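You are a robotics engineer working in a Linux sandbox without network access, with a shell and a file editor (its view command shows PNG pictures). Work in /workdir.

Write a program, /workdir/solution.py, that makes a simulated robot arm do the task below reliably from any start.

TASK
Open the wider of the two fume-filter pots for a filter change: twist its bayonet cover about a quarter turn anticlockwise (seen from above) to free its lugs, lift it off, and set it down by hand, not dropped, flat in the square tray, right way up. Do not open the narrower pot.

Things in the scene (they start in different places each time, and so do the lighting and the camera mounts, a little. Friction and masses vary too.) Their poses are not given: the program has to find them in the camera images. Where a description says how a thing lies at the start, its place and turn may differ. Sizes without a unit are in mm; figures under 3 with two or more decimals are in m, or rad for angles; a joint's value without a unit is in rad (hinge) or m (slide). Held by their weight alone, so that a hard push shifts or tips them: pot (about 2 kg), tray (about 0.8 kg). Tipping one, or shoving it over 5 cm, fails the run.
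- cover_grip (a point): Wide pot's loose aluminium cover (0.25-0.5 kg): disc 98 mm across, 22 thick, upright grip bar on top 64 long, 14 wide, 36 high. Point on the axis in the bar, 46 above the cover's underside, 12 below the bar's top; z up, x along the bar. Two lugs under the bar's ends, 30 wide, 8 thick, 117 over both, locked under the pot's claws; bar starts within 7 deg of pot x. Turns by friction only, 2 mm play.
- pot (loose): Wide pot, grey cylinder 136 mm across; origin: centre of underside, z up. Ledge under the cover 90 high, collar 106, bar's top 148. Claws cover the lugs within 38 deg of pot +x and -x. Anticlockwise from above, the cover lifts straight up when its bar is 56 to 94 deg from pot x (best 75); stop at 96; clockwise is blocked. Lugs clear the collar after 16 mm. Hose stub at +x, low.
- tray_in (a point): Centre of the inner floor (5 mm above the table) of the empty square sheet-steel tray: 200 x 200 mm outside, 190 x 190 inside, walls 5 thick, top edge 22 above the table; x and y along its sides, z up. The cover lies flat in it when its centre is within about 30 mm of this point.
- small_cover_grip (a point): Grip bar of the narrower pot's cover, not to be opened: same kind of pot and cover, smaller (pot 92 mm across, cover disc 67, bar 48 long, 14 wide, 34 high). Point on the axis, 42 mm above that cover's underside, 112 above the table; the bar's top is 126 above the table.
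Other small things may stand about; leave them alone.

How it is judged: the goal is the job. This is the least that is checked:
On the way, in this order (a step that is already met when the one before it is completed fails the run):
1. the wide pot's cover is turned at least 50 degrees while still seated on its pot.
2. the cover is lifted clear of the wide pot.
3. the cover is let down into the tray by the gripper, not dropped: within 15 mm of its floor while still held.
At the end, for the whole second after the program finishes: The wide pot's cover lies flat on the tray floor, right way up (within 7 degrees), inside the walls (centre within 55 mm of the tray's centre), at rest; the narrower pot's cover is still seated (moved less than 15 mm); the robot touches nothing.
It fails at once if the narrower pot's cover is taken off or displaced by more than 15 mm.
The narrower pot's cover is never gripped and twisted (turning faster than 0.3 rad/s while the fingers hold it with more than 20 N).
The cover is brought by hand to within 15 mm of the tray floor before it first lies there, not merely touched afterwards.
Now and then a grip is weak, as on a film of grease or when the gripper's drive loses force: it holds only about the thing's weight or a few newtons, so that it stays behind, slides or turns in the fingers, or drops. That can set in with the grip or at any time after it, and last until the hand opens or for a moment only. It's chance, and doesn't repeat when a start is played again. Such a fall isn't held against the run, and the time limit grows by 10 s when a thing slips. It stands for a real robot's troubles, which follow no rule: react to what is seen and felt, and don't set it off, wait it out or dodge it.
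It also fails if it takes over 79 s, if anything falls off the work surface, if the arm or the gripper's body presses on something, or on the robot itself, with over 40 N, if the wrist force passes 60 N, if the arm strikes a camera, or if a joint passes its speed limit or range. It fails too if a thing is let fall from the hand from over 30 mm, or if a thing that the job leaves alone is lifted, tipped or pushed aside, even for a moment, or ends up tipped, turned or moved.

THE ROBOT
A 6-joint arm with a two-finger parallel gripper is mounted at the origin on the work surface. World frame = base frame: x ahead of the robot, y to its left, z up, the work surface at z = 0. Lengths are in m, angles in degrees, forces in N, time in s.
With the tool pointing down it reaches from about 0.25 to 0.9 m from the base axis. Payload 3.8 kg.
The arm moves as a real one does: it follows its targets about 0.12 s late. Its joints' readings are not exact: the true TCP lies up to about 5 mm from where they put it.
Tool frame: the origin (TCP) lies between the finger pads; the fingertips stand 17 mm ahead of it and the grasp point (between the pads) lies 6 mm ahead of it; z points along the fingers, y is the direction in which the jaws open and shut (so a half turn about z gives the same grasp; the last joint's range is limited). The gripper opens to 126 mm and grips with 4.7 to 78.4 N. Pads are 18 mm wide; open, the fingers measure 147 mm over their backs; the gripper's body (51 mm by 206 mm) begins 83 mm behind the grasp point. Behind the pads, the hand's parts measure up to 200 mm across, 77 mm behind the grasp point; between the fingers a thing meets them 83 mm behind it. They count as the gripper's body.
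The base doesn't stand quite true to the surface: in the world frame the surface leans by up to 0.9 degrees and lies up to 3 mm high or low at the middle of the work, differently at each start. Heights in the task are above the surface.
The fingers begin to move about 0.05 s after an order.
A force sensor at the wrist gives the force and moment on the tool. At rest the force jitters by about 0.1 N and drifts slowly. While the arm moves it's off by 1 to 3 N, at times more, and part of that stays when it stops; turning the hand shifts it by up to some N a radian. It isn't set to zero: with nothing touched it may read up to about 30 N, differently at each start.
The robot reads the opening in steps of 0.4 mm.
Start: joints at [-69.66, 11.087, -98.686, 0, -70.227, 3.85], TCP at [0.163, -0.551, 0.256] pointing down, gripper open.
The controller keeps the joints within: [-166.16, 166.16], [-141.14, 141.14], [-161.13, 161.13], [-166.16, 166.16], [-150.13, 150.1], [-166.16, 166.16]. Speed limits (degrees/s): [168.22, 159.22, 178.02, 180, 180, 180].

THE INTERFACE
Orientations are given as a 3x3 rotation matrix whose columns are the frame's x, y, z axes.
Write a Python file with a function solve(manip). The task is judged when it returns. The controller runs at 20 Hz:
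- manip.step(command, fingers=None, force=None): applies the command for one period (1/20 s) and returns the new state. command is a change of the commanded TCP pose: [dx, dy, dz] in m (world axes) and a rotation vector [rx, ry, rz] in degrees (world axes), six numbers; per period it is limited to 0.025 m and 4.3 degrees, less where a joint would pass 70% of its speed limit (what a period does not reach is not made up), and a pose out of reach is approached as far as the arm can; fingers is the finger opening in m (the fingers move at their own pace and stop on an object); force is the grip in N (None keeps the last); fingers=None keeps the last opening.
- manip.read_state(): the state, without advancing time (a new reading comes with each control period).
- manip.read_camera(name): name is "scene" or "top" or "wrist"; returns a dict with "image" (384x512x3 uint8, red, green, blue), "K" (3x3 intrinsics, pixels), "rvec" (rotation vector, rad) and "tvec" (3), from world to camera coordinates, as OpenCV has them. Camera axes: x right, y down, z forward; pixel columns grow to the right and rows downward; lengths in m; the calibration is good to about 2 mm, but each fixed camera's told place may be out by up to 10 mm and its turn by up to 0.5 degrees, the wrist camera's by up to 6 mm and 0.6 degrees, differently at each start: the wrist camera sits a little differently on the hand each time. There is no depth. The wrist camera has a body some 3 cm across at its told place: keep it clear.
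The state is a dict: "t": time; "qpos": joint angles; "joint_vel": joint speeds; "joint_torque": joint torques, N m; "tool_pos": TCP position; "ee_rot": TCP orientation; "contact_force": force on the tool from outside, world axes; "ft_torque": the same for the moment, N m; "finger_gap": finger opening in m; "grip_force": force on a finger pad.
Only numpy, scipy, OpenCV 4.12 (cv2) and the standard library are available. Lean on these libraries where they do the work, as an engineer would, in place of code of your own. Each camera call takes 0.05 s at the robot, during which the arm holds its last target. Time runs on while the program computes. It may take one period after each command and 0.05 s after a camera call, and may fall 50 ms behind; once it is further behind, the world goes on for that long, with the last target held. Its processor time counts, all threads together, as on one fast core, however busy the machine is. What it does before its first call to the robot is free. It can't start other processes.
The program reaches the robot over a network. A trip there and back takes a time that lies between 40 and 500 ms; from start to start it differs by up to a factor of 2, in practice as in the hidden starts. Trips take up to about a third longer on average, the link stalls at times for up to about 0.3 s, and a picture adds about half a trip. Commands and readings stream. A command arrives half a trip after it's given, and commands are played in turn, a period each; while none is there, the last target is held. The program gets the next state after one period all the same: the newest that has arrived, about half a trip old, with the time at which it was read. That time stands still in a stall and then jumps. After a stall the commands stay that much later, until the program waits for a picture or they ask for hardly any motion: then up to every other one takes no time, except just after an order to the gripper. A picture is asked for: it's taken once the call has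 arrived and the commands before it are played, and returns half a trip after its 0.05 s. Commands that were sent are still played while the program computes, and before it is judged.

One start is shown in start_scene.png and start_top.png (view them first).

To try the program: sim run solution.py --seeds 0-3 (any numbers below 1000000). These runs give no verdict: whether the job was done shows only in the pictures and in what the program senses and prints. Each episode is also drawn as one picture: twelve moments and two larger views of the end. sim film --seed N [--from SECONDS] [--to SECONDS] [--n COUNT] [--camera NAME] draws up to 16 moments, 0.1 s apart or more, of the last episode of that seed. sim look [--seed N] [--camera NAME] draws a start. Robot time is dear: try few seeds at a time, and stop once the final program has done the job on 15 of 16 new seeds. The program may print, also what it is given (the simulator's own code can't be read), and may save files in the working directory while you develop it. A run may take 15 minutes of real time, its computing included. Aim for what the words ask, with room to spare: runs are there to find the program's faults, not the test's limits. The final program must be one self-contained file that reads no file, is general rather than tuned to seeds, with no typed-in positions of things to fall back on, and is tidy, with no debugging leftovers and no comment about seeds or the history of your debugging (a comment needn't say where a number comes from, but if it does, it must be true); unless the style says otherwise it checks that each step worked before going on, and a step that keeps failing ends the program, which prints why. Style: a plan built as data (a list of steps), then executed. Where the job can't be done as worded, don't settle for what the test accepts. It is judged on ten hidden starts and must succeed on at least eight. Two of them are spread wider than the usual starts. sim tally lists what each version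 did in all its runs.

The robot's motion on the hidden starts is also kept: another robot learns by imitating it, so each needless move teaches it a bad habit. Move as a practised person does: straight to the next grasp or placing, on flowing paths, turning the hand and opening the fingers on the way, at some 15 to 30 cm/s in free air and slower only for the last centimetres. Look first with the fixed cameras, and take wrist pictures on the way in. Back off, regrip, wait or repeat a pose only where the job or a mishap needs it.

View /workdir/start_scene.png

View /workdir/start_top.png

```bash
cd /workdir; ls -la; sim --help; sim run --help; sim look --help; sim film --help; python3 -c "import cv2,scipy,numpy;print(cv2.__version__,scipy.__version__,numpy.__version__)"; nproc
```

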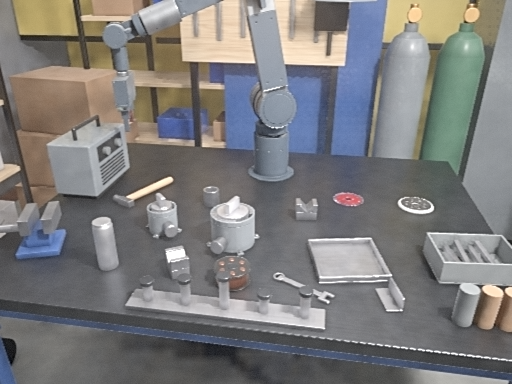

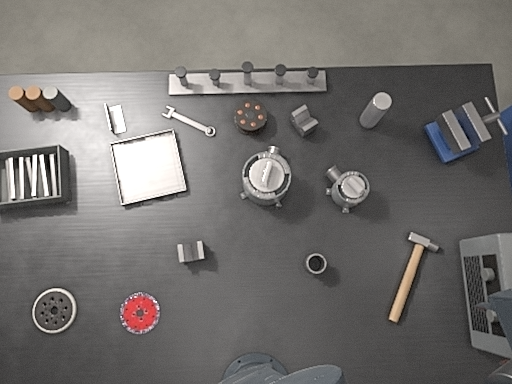

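```text
total 564
drwxr-xr-x  3 agent agent   4096 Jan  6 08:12 .
drwxr-xr-x 23 root  root    4096 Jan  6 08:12 ..
drwxr-xr-x  2 agent agent   4096 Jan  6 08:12 pics
-rw-r--r--  1 agent agent 282774 Jan  1  1970 start_scene.png
-rw-r--r--  1 agent agent 276267 Jan  1  1970 start_top.png
usage: sim [-h] {run,look,film,tally} ...

positional arguments:
  {run,look,film,tally}

options:
  -h, --help            show this help message and exit
usage: sim run [-h] [--seeds SEEDS] [--film] program

positional arguments:
  program

options:
  -h, --help     show this help message and exit
  --seeds SEEDS
  --film
usage: sim look [-h] [--seed SEED] [--camera CAMERA]

options:
  -h, --help       show this help message and exit
  --seed SEED
  --camera CAMERA
usage: sim film [-h] [--seed SEED] [--from START] [--to STOP] [--n N]
                [--camera CAMERA]

options:
  -h, --help       show this help message and exit
  --seed SEED
  --from START
  --to STOP
  --n N
  --camera CAMERA
4.12.0 1.16.1 2.3.5
4
```

```bash
cd /workdir; mkdir -p dev; for s in 1 2 3; do sim look --seed $s --camera top; done; sim look --seed 1 --camera wrist; sim look --seed 1; ls -la pics; sim tally
```

```text
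picture: /workdir/pics/look_1.png
picture: /workdir/pics/look_2.png
picture: /workdir/pics/look_3.png
picture: /workdir/pics/look_4.png
picture: /workdir/pics/look_5.png
total 1368
drwxr-xr-x 2 agent agent   4096 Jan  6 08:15 .
drwxr-xr-x 4 agent agent   4096 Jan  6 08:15 ..
-rw-r--r-- 1 agent agent 271765 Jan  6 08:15 look_1.png
-rw-r--r-- 1 agent agent 279734 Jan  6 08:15 look_2.png
-rw-r--r-- 1 agent agent 284283 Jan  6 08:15 look_3.png
-rw-r--r-- 1 agent agent 251132 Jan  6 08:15 look_4.png
-rw-r--r-- 1 agent agent 292238 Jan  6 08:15 look_5.png
no runs yet
```

```bash
cd /workdir; cat > dev/grab.py <<'E'
import numpy as np, pickle, os, time
def solve(m):
    s=m.read_state()
    d={'s':s}
    for c in ('top','scene','wrist'):
        d[c]=m.read_camera(c); print(c,m.read_state()['t'])
    n=len([f for f in os.listdir('/workdir/dev') if f.startswith('g_')])
    pickle.dump(d,open('/workdir/dev/g_%02d.pkl'%n,'wb'))
    if n==0:
        print(s)
        for c in ('top','scene','wrist'): print({k:v for k,v in d[c].items() if k!='image'})
E
time sim run dev/grab.py --seeds 0-0; ls dev
```

```bash
cd /workdir; python3 -c "
import cv2,numpy as np
a=[cv2.imread('pics/look_%d.png'%i) for i in (1,2,3,4,5)]
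print([x.shape for x in a])
cv2.imwrite('dev/m.png',np.vstack([np.hstack(a[:3]),np.hstack(a[3:]+[a[0]*0])]))"
```

View /workdir/dev/m.png

```text
seed 0: ran (2.36 s)
  peaks (forces smoothed over 0.04 s; joint_speed as a share of its limit): {'wrist_N': 0.02, 'joint_speed': 0.0}
  printed:
    top 0.25
    scene 0.6
    wrist 0.9583
    {'t': 0.0, 'qpos': array([-6.96601887e+01,  1.11273963e+01, -9.87678388e+01,  4.39920075e-03,
           -7.02275234e+01,  3.84990589e+00]), 'joint_vel': array([ 0.1159972 , -0.06287982, -0.23272337, -0.09119954, -0.16126827,
           -0.00222152]), 'joint_torque': array([-1.35152040e-01, -3.39793707e+01,  2.35004824e+01, -9.00950113e-01,
            4.08113253e-03,  8.31989738e-03]), 'tool_pos': array([ 0.1629587 , -0.55063568,  0.25441228]), 'ee_rot': array([[ 2.83820707e-01, -9.58877129e-01, -6.76970487e-04],
           [-9.58874974e-01, -2.83821505e-01,  2.03406080e-03],
           [-2.14255317e-03,  7.18214833e-05, -9.99997702e-01]]), 'contact_force': array([ 2.92639344,  5.46048628, -9.13584985]), 'ft_torque': array([ 0.18382414, -0.01213005,  0.0523181 ]), 'grip_force': 0.0, 'finger_gap': 0.126198}
    {'K': array([[413.18304123,   0.        , 252.12076103],
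           [  0.        , 413.18304123, 196.97079855],
           [  0.        ,   0.        ,   1.        ]]), 'rvec': array([ 2.12910648, -2.11358503,  0.1860536 ]), 'tvec': array([-0.0084964 ,  0.53273749,  1.16651   ])}
    {'K': array([[438.02610272,   0.        , 250.96696778],
           [  0.        , 438.02610272, 201.49302296],
           [  0.        ,   0.        ,   1.        ]]), 'rvec': array([ 1.43880957,  1.68424204, -1.00827739]), 'tvec': array([ 0.07932436, -0.13704518,  1.91872794])}
    {'K': array([[350.40563774,   0.        , 258.62669681],
           [  0.        , 350.40563774, 191.76774427],
           [  0.        ,   0.        ,   1.        ]]), 'rvec': array([-0.43834002,  3.05242921,  0.3775546 ]), 'tvec': array([0.00401991, 0.52512514, 0.56119526])}
1 run
g_00.pkl
grab.py

real	0m11.312s
user	0m0.066s
sys	0m0.020s
```

```text
[(384, 512, 3), (384, 512, 3), (384, 512, 3), (384, 512, 3), (384, 512, 3)]
```

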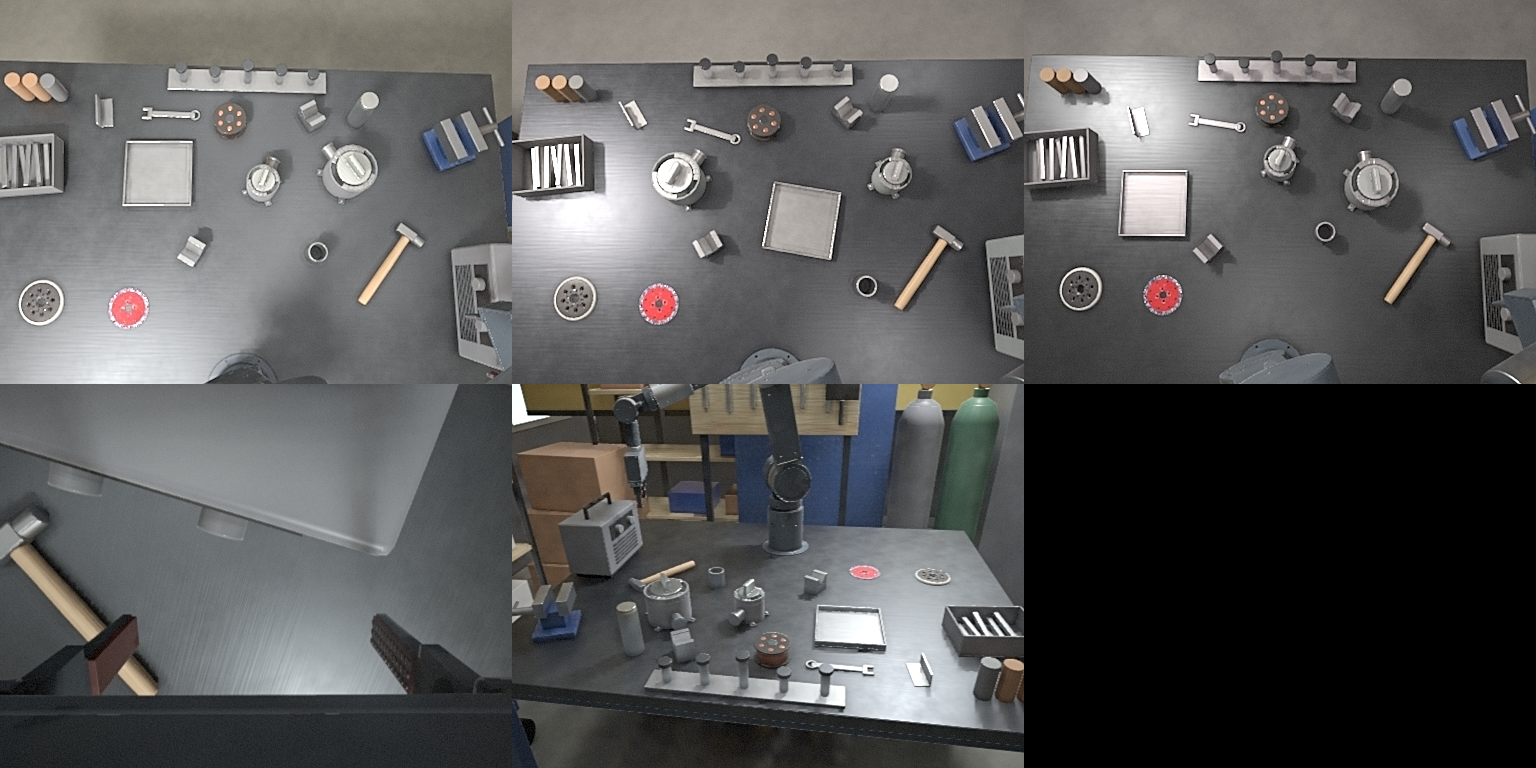

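```bash
cd /workdir; sed -i "s/; print(c,m.read_state()\['t'\])//" dev/grab.py; time sim run dev/grab.py --seeds 1-15 | grep ran; python3 -c "
import cv2,numpy as np,pickle
D=[pickle.load(open('dev/g_%02d.pkl'%i,'rb')) for i in range(16)]
for c in ('top','scene'):
  a=[d[c]['image'][...,::-1] for d in D]
  cv2.imwrite('dev/m_%s.png'%c,np.vstack([np.hstack(a[i*4:i*4+4]) for i in range(4)]))
for d in D:
  o=[]
  for c in ('top','scene','wrist'):
    R=cv2.Rodrigues(d[c]['rvec'])[0]; p=-R.T@d[c]['tvec']
    if c=='wrist': p=d['s']['ee_rot'].T@(p-d['s']['tool_pos']); RR=d['s']['ee_rot'].T@R.T
    o+=[p.round(3),d[c]['K'][0,0].round()]
  print(*o,d['s']['tool_pos'].round(3))
print(RR)
"
```

View /workdir/dev/m_top.png

View /workdir/dev/m_scene.png

```text
seed 1: ran (2.63 s)
seed 2: ran (2.67 s)
seed 3: ran (2.25 s)
seed 4: ran (2.29 s)
seed 5: ran (2.9 s)
seed 6: ran (2.46 s)
seed 7: ran (2.6 s)
seed 8: ran (2.66 s)
seed 9: ran (2.33 s)
seed 10: ran (2.91 s)
seed 11: ran (2.38 s)
seed 12: ran (2.46 s)
seed 13: ran (2.38 s)
seed 14: ran (2.62 s)
seed 15: ran (2.83 s)
[ 0.311 -0.016  1.244] 413.0 [1.763 0.163 0.755] 438.0 [ 0.071 -0.002 -0.162] 350.0 [ 0.163 -0.551  0.254]
[0.32  0.018 1.223] 413.0 [1.758 0.192 0.732] 438.0 [ 0.072 -0.002 -0.163] 350.0 [ 0.163 -0.551  0.255]
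[ 0.316 -0.023  1.253] 413.0 [1.742 0.197 0.76 ] 438.0 [ 0.072 -0.002 -0.163] 350.0 [ 0.163 -0.551  0.255]
[ 0.303 -0.027  1.224] 413.0 [1.733 0.191 0.747] 438.0 [ 0.071 -0.002 -0.162] 350.0 [ 0.163 -0.551  0.254]
[ 0.334 -0.01   1.247] 413.0 [1.782 0.191 0.732] 438.0 [ 0.072 -0.002 -0.163] 350.0 [ 0.163 -0.551  0.255]
[ 0.311 -0.022  1.25 ] 413.0 [1.778 0.184 0.747] 438.0 [ 0.071 -0.002 -0.162] 350.0 [ 0.163 -0.551  0.254]
[ 0.314 -0.003  1.225] 413.0 [1.774 0.199 0.745] 438.0 [ 0.072 -0.002 -0.163] 350.0 [ 0.163 -0.551  0.255]
[ 0.28  -0.021  1.229] 413.0 [1.732 0.171 0.736] 438.0 [ 0.072 -0.002 -0.163] 350.0 [ 0.163 -0.551  0.255]
[0.314 0.009 1.259] 413.0 [1.769 0.212 0.736] 438.0 [ 0.071 -0.002 -0.162] 350.0 [ 0.163 -0.551  0.254]
[ 3.37e-01 -1.00e-03  1.24e+00] 413.0 [1.74  0.196 0.739] 438.0 [ 0.072 -0.002 -0.163] 350.0 [ 0.163 -0.551  0.255]
[0.309 0.002 1.252] 413.0 [1.74 0.19 0.76] 438.0 [ 0.071 -0.002 -0.162] 350.0 [ 0.163 -0.551  0.254]
[ 0.316 -0.022  1.245] 413.0 [1.781 0.183 0.718] 438.0 [ 0.072 -0.002 -0.163] 350.0 [ 0.163 -0.551  0.255]
[0.301 0.018 1.225] 413.0 [1.768 0.209 0.739] 438.0 [ 0.072 -0.002 -0.163] 350.0 [ 0.163 -0.551  0.255]
[0.342 0.002 1.254] 413.0 [1.74  0.202 0.717] 438.0 [ 0.071 -0.002 -0.162] 350.0 [ 0.163 -0.551  0.254]
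[ 0.336 -0.032  1.247] 413.0 [1.742 0.173 0.72 ] 438.0 [ 0.071 -0.002 -0.162] 350.0 [ 0.163 -0.551  0.254]
[0.327 0.02  1.23 ] 413.0 [1.731 0.216 0.769] 438.0 [ 0.071 -0.002 -0.162] 350.0 [ 0.163 -0.551  0.254]
[[-2.52175246e-03 -9.70383280e-01 -2.41557305e-01]
 [ 9.99996809e-01 -2.41006603e-03 -7.57818637e-04]
 [ 1.53205478e-04 -2.41558445e-01  9.70386260e-01]]

real	0m54.050s
user	0m0.074s
sys	0m0.019s
```

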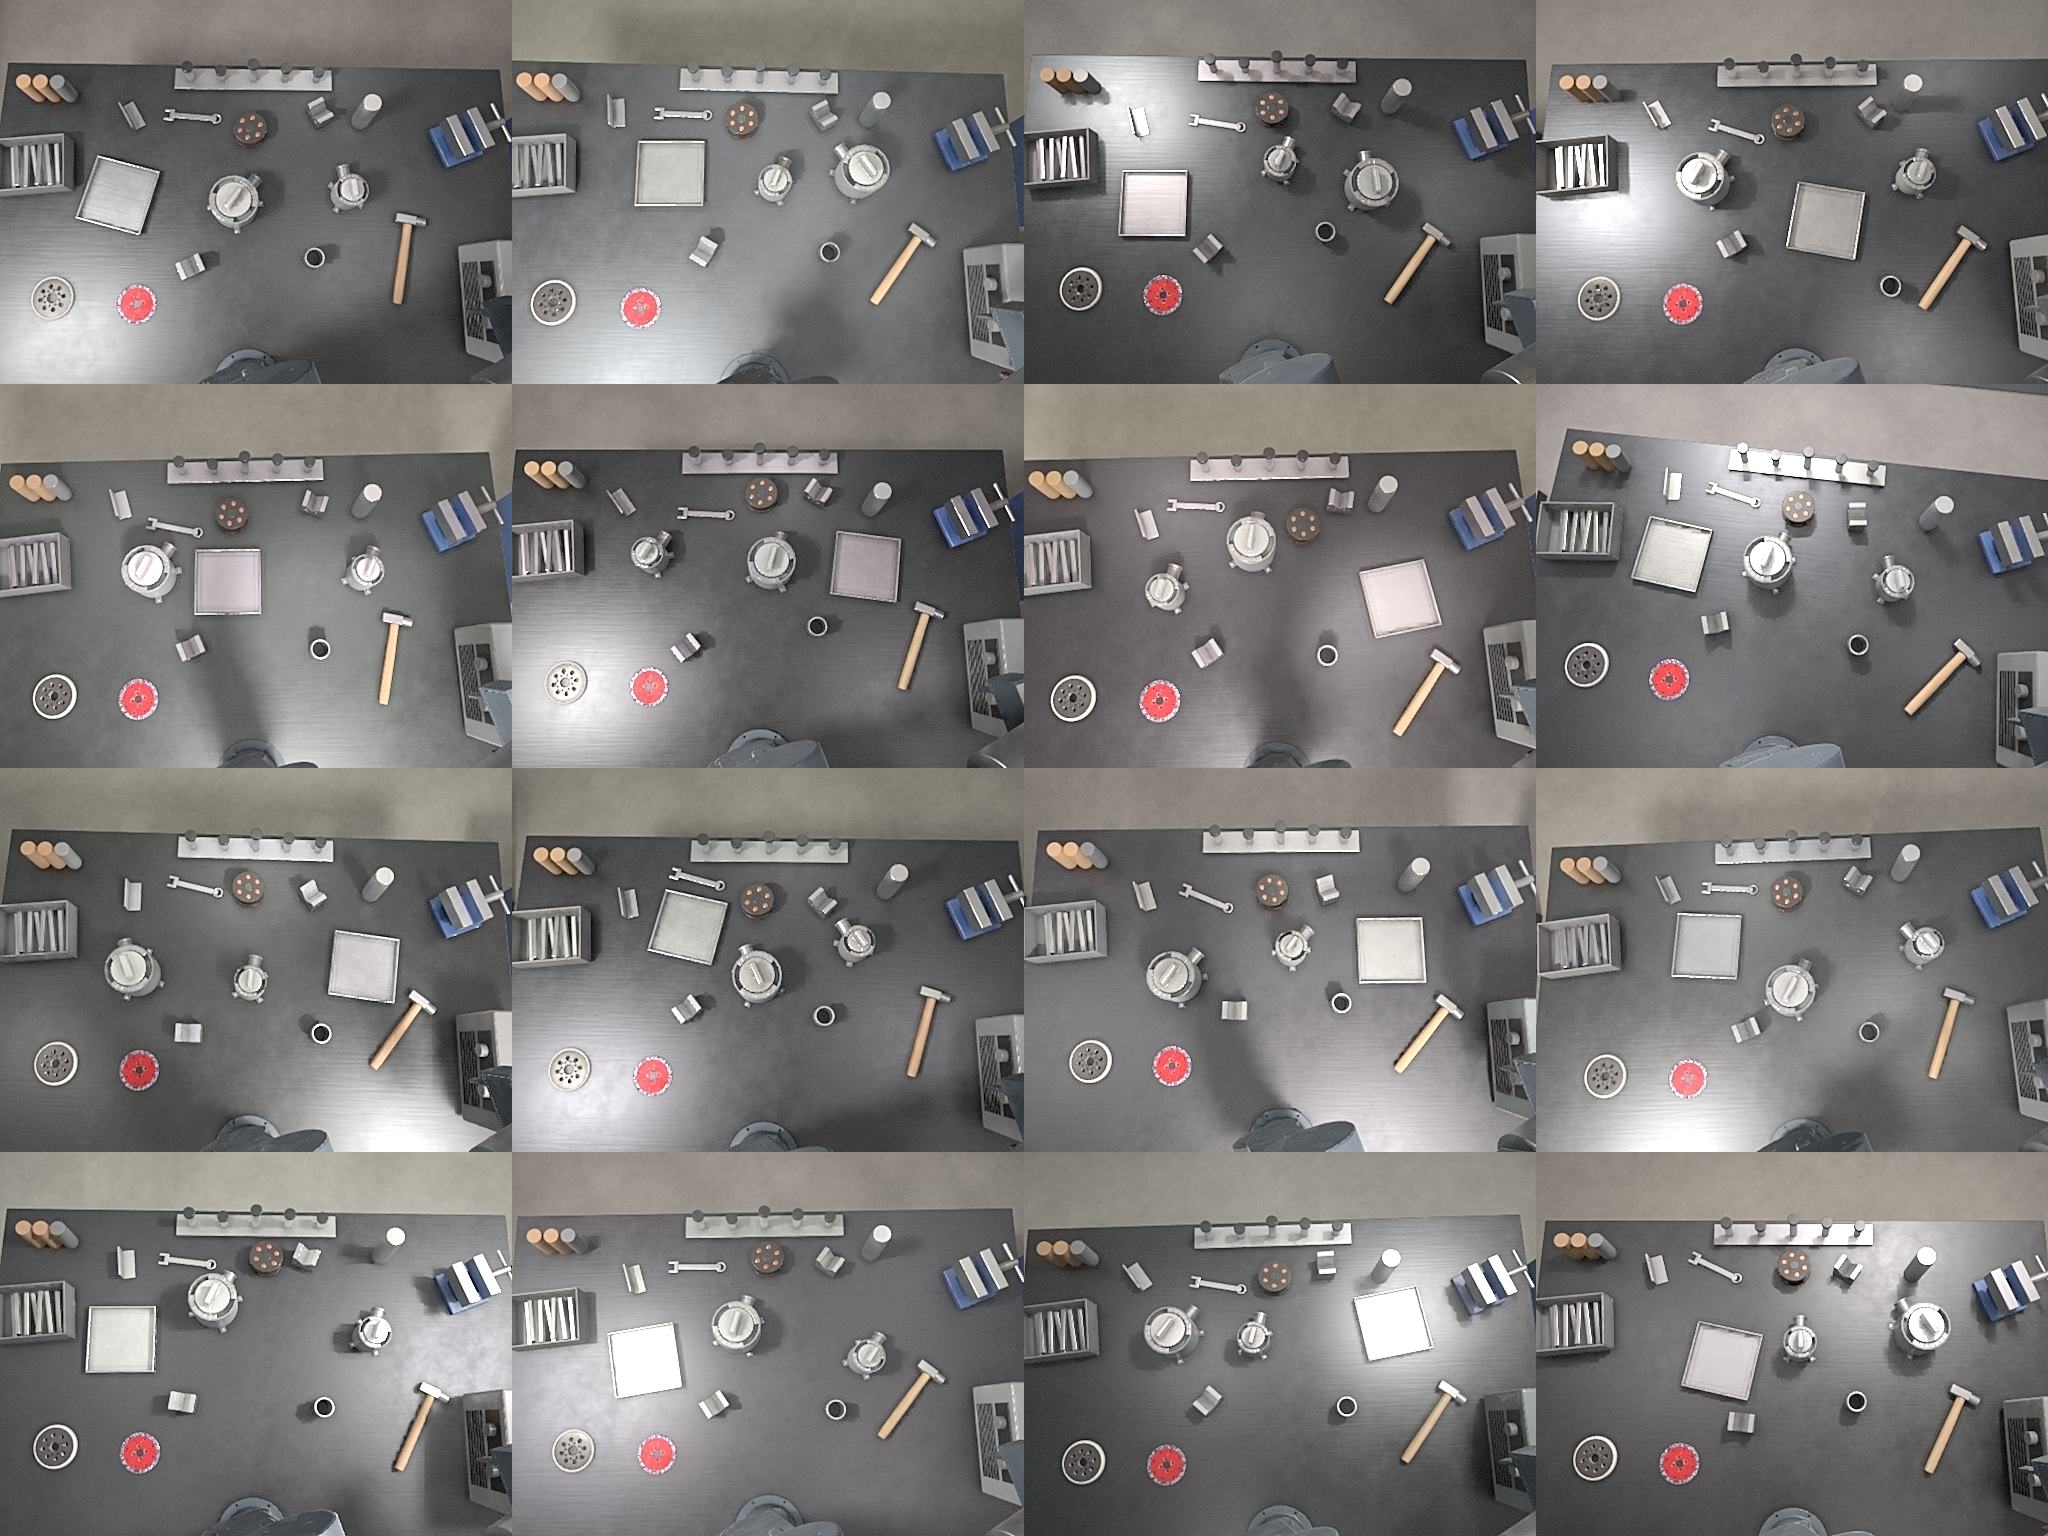

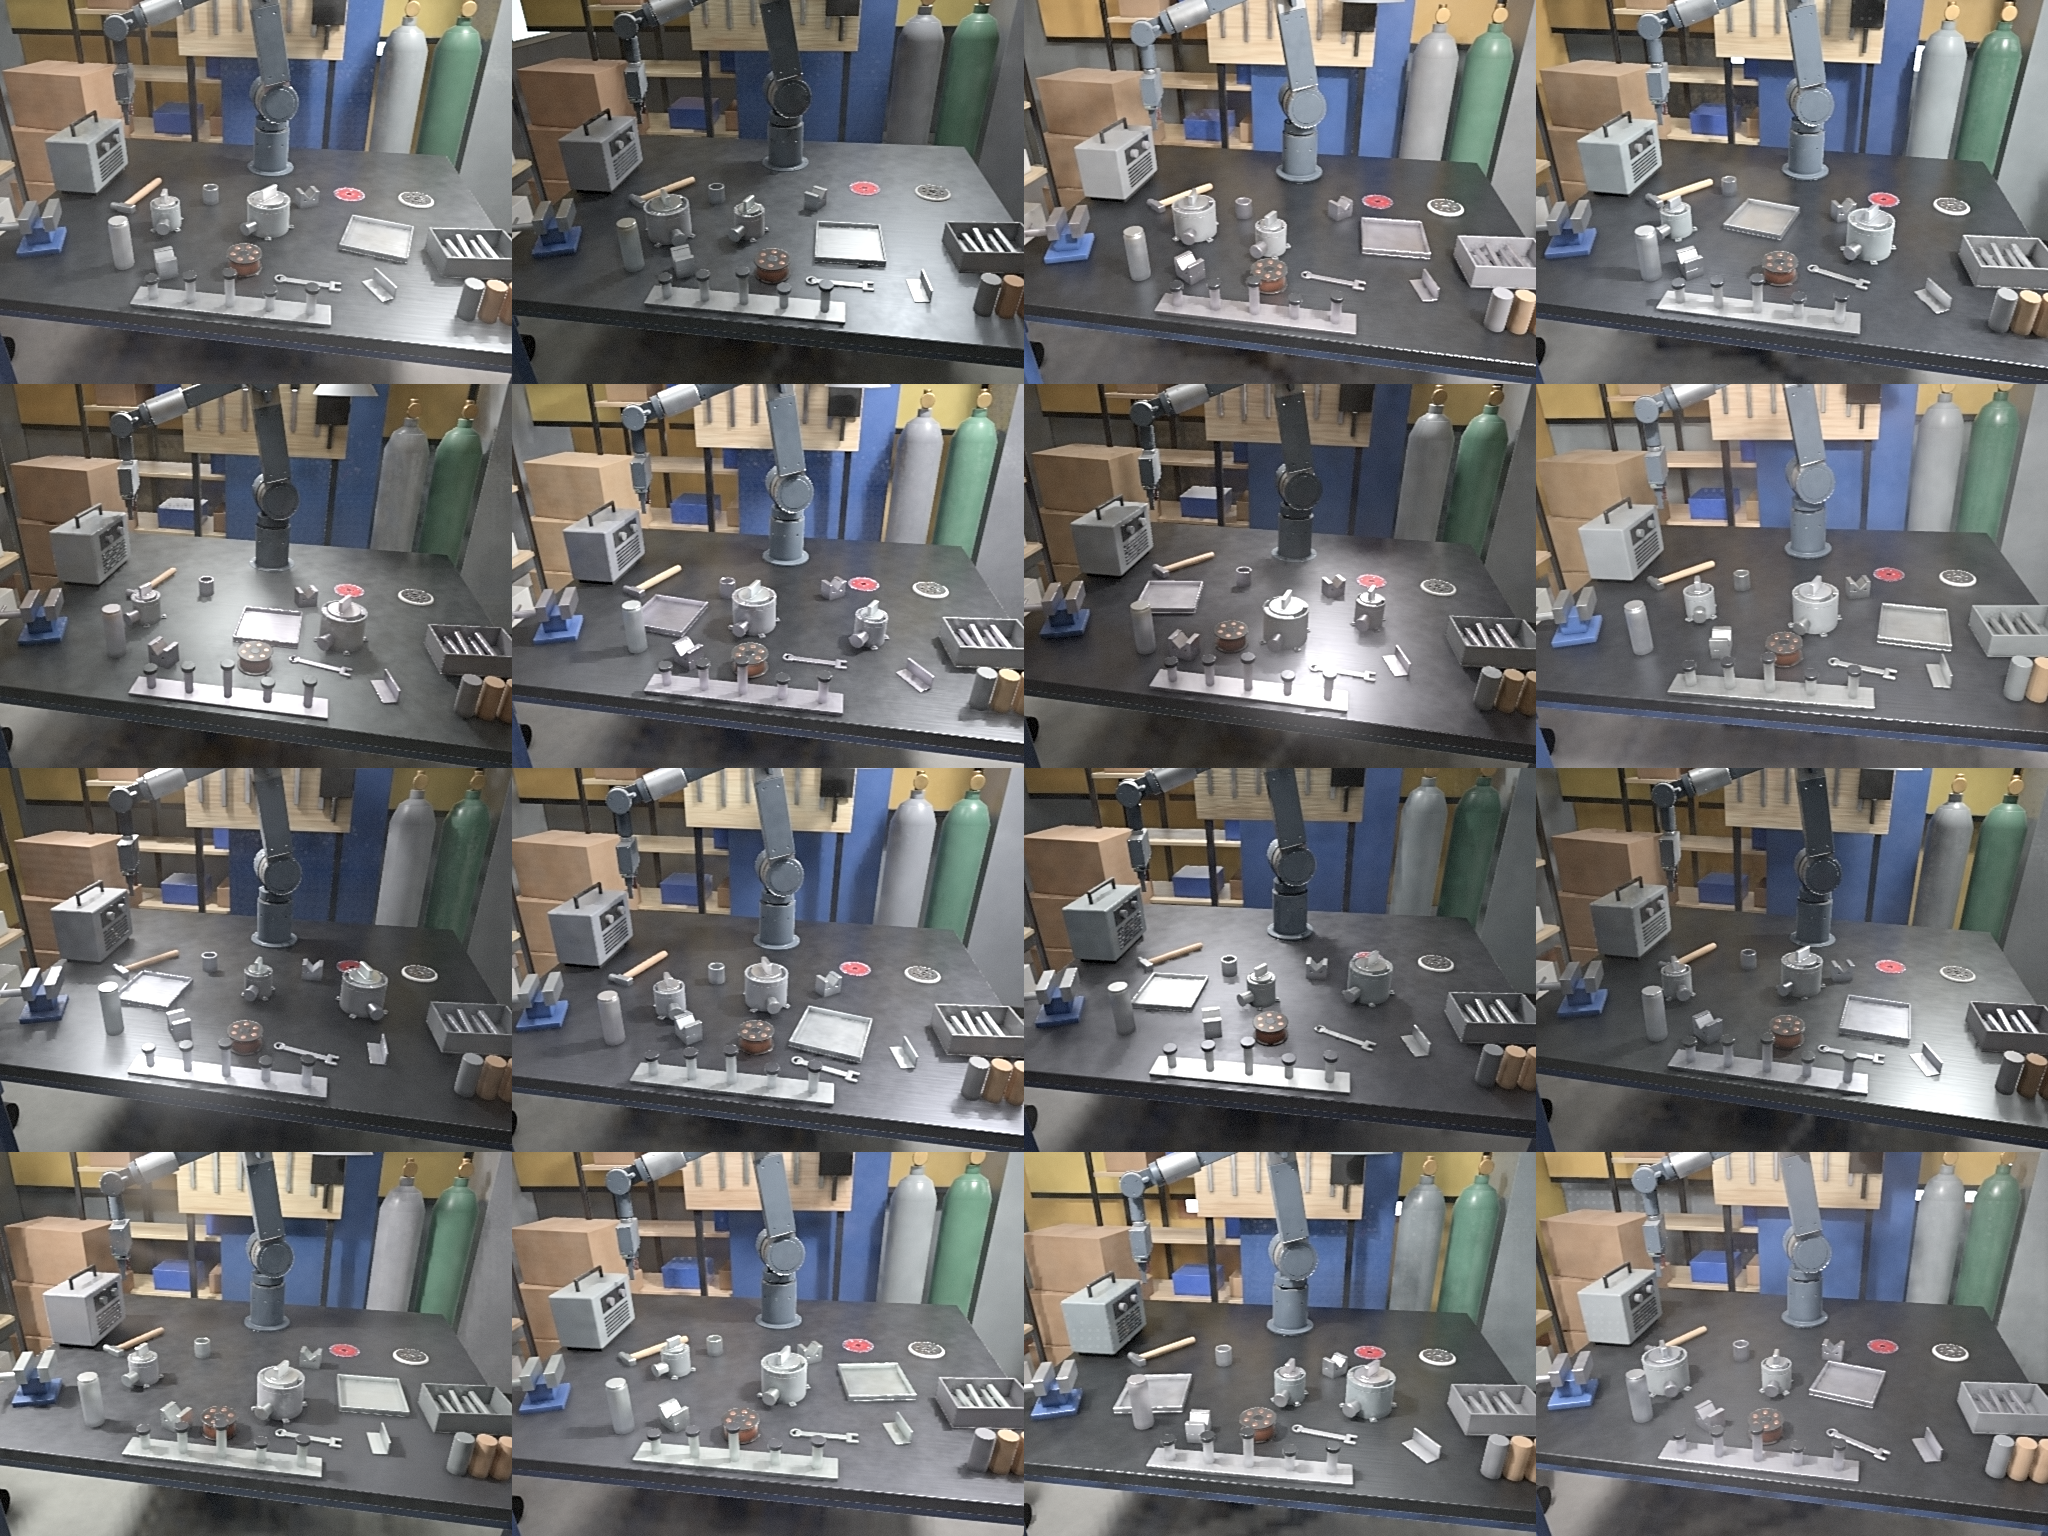

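```bash
cd /workdir; python3 -c "
import cv2,numpy as np,pickle
D=[pickle.load(open('dev/g_%02d.pkl'%i,'rb')) for i in range(16)]
P=[(236,200),(350,170),(347,184),(167,178),(149,186),(260,180),(227,160),(233,178),(131,200),(245,207),(150,208),(255,219),(214,147),(225,172),(147,178),(388,174)]
a=[cv2.resize(d['top']['image'][y-45:y+45,x-45:x+45,::-1],None,fx=5,fy=5,interpolation=cv2.INTER_CUBIC) for d,(x,y) in zip(D,P)]
cv2.imwrite('dev/m.png',np.vstack([np.hstack(a[i*4:i*4+4]) for i in range(4)]))
"
```

View /workdir/dev/m.png

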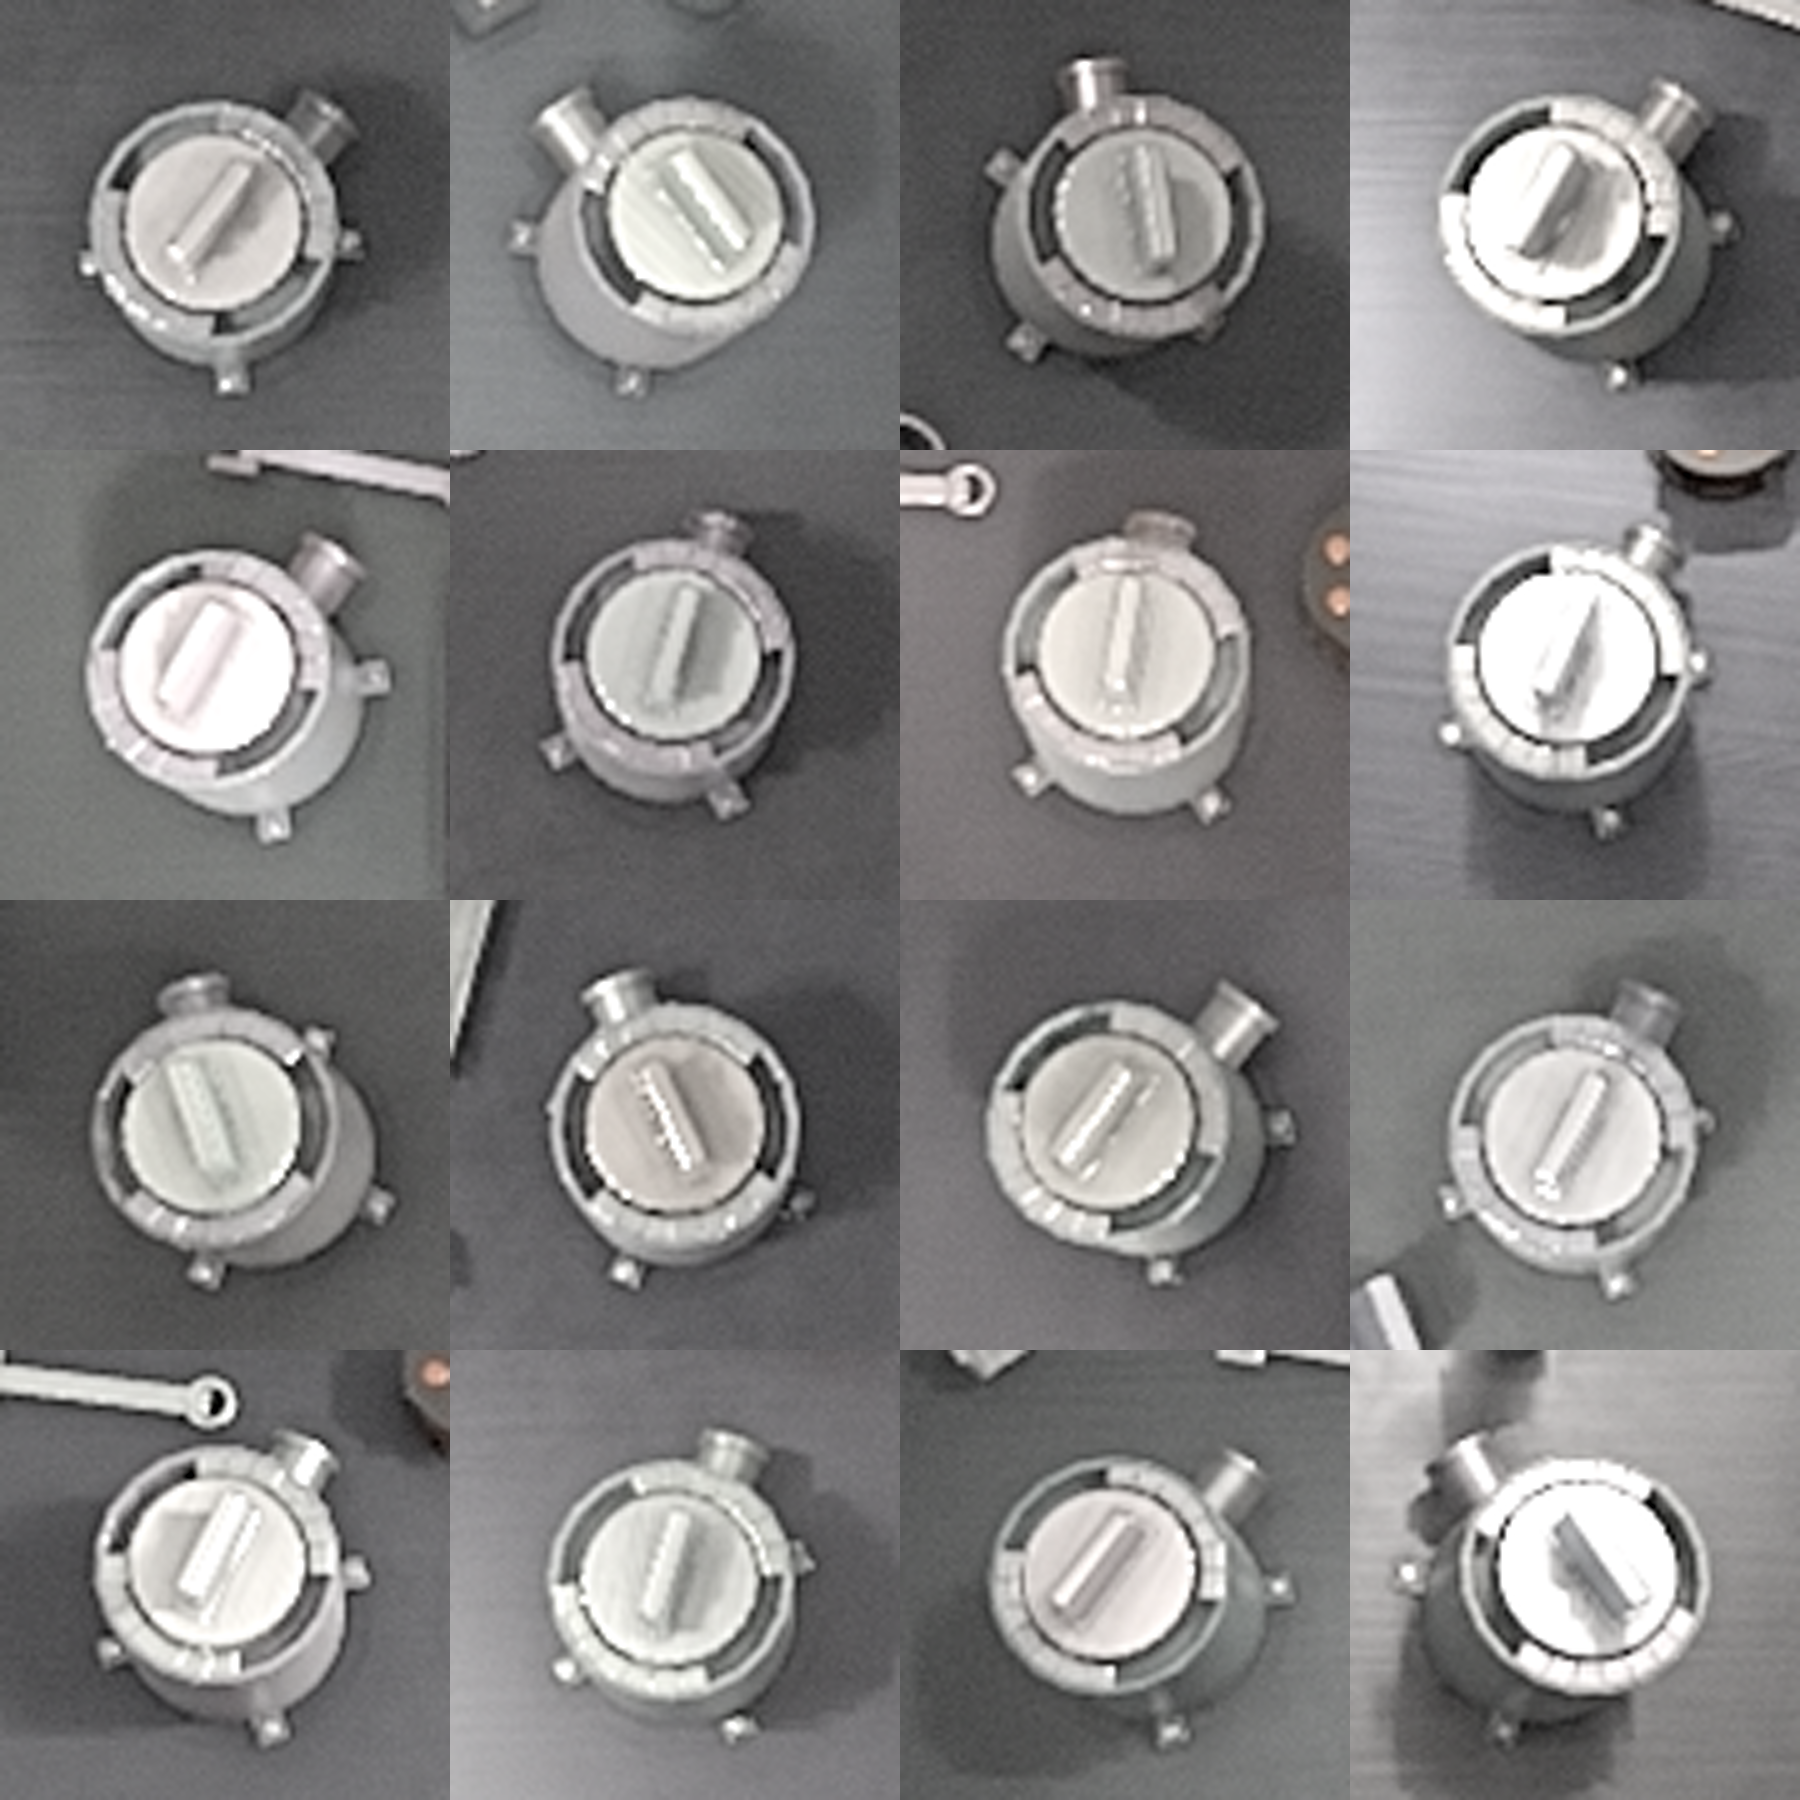

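```bash
cd /workdir; python3 -c "
import cv2,numpy as np,pickle
D=[pickle.load(open('dev/g_%02d.pkl'%i,'rb')) for i in range(16)]
a=[]
for d in D[:12]:
  w=d['wrist'];s=d['s']
  P=np.array([[x,y*s['finger_gap']/2,z] for x in (-.009,.009) for y in (-1,1) for z in (.017,-.005)])@s['ee_rot'].T+s['tool_pos']
  uv=cv2.projectPoints(P,w['rvec'],w['tvec'],w['K'],None)[0][:,0]
  im=cv2.resize(((w['image'][...,::-1]/255.)**.7*255).astype('uint8'),None,fx=3,fy=3,interpolation=cv2.INTER_CUBIC)
  for u in uv: cv2.circle(im,tuple(int(v) for v in (u+.5)*3),2,(0,255,0),-1)
  a.append(np.hstack([im[630:1020,180:480],im[630:1020,1060:1360]]))
cv2.imwrite('dev/m.png',np.vstack([np.hstack(a[i*3:i*3+3]) for i in range(4)]))
"
```

View /workdir/dev/m.png

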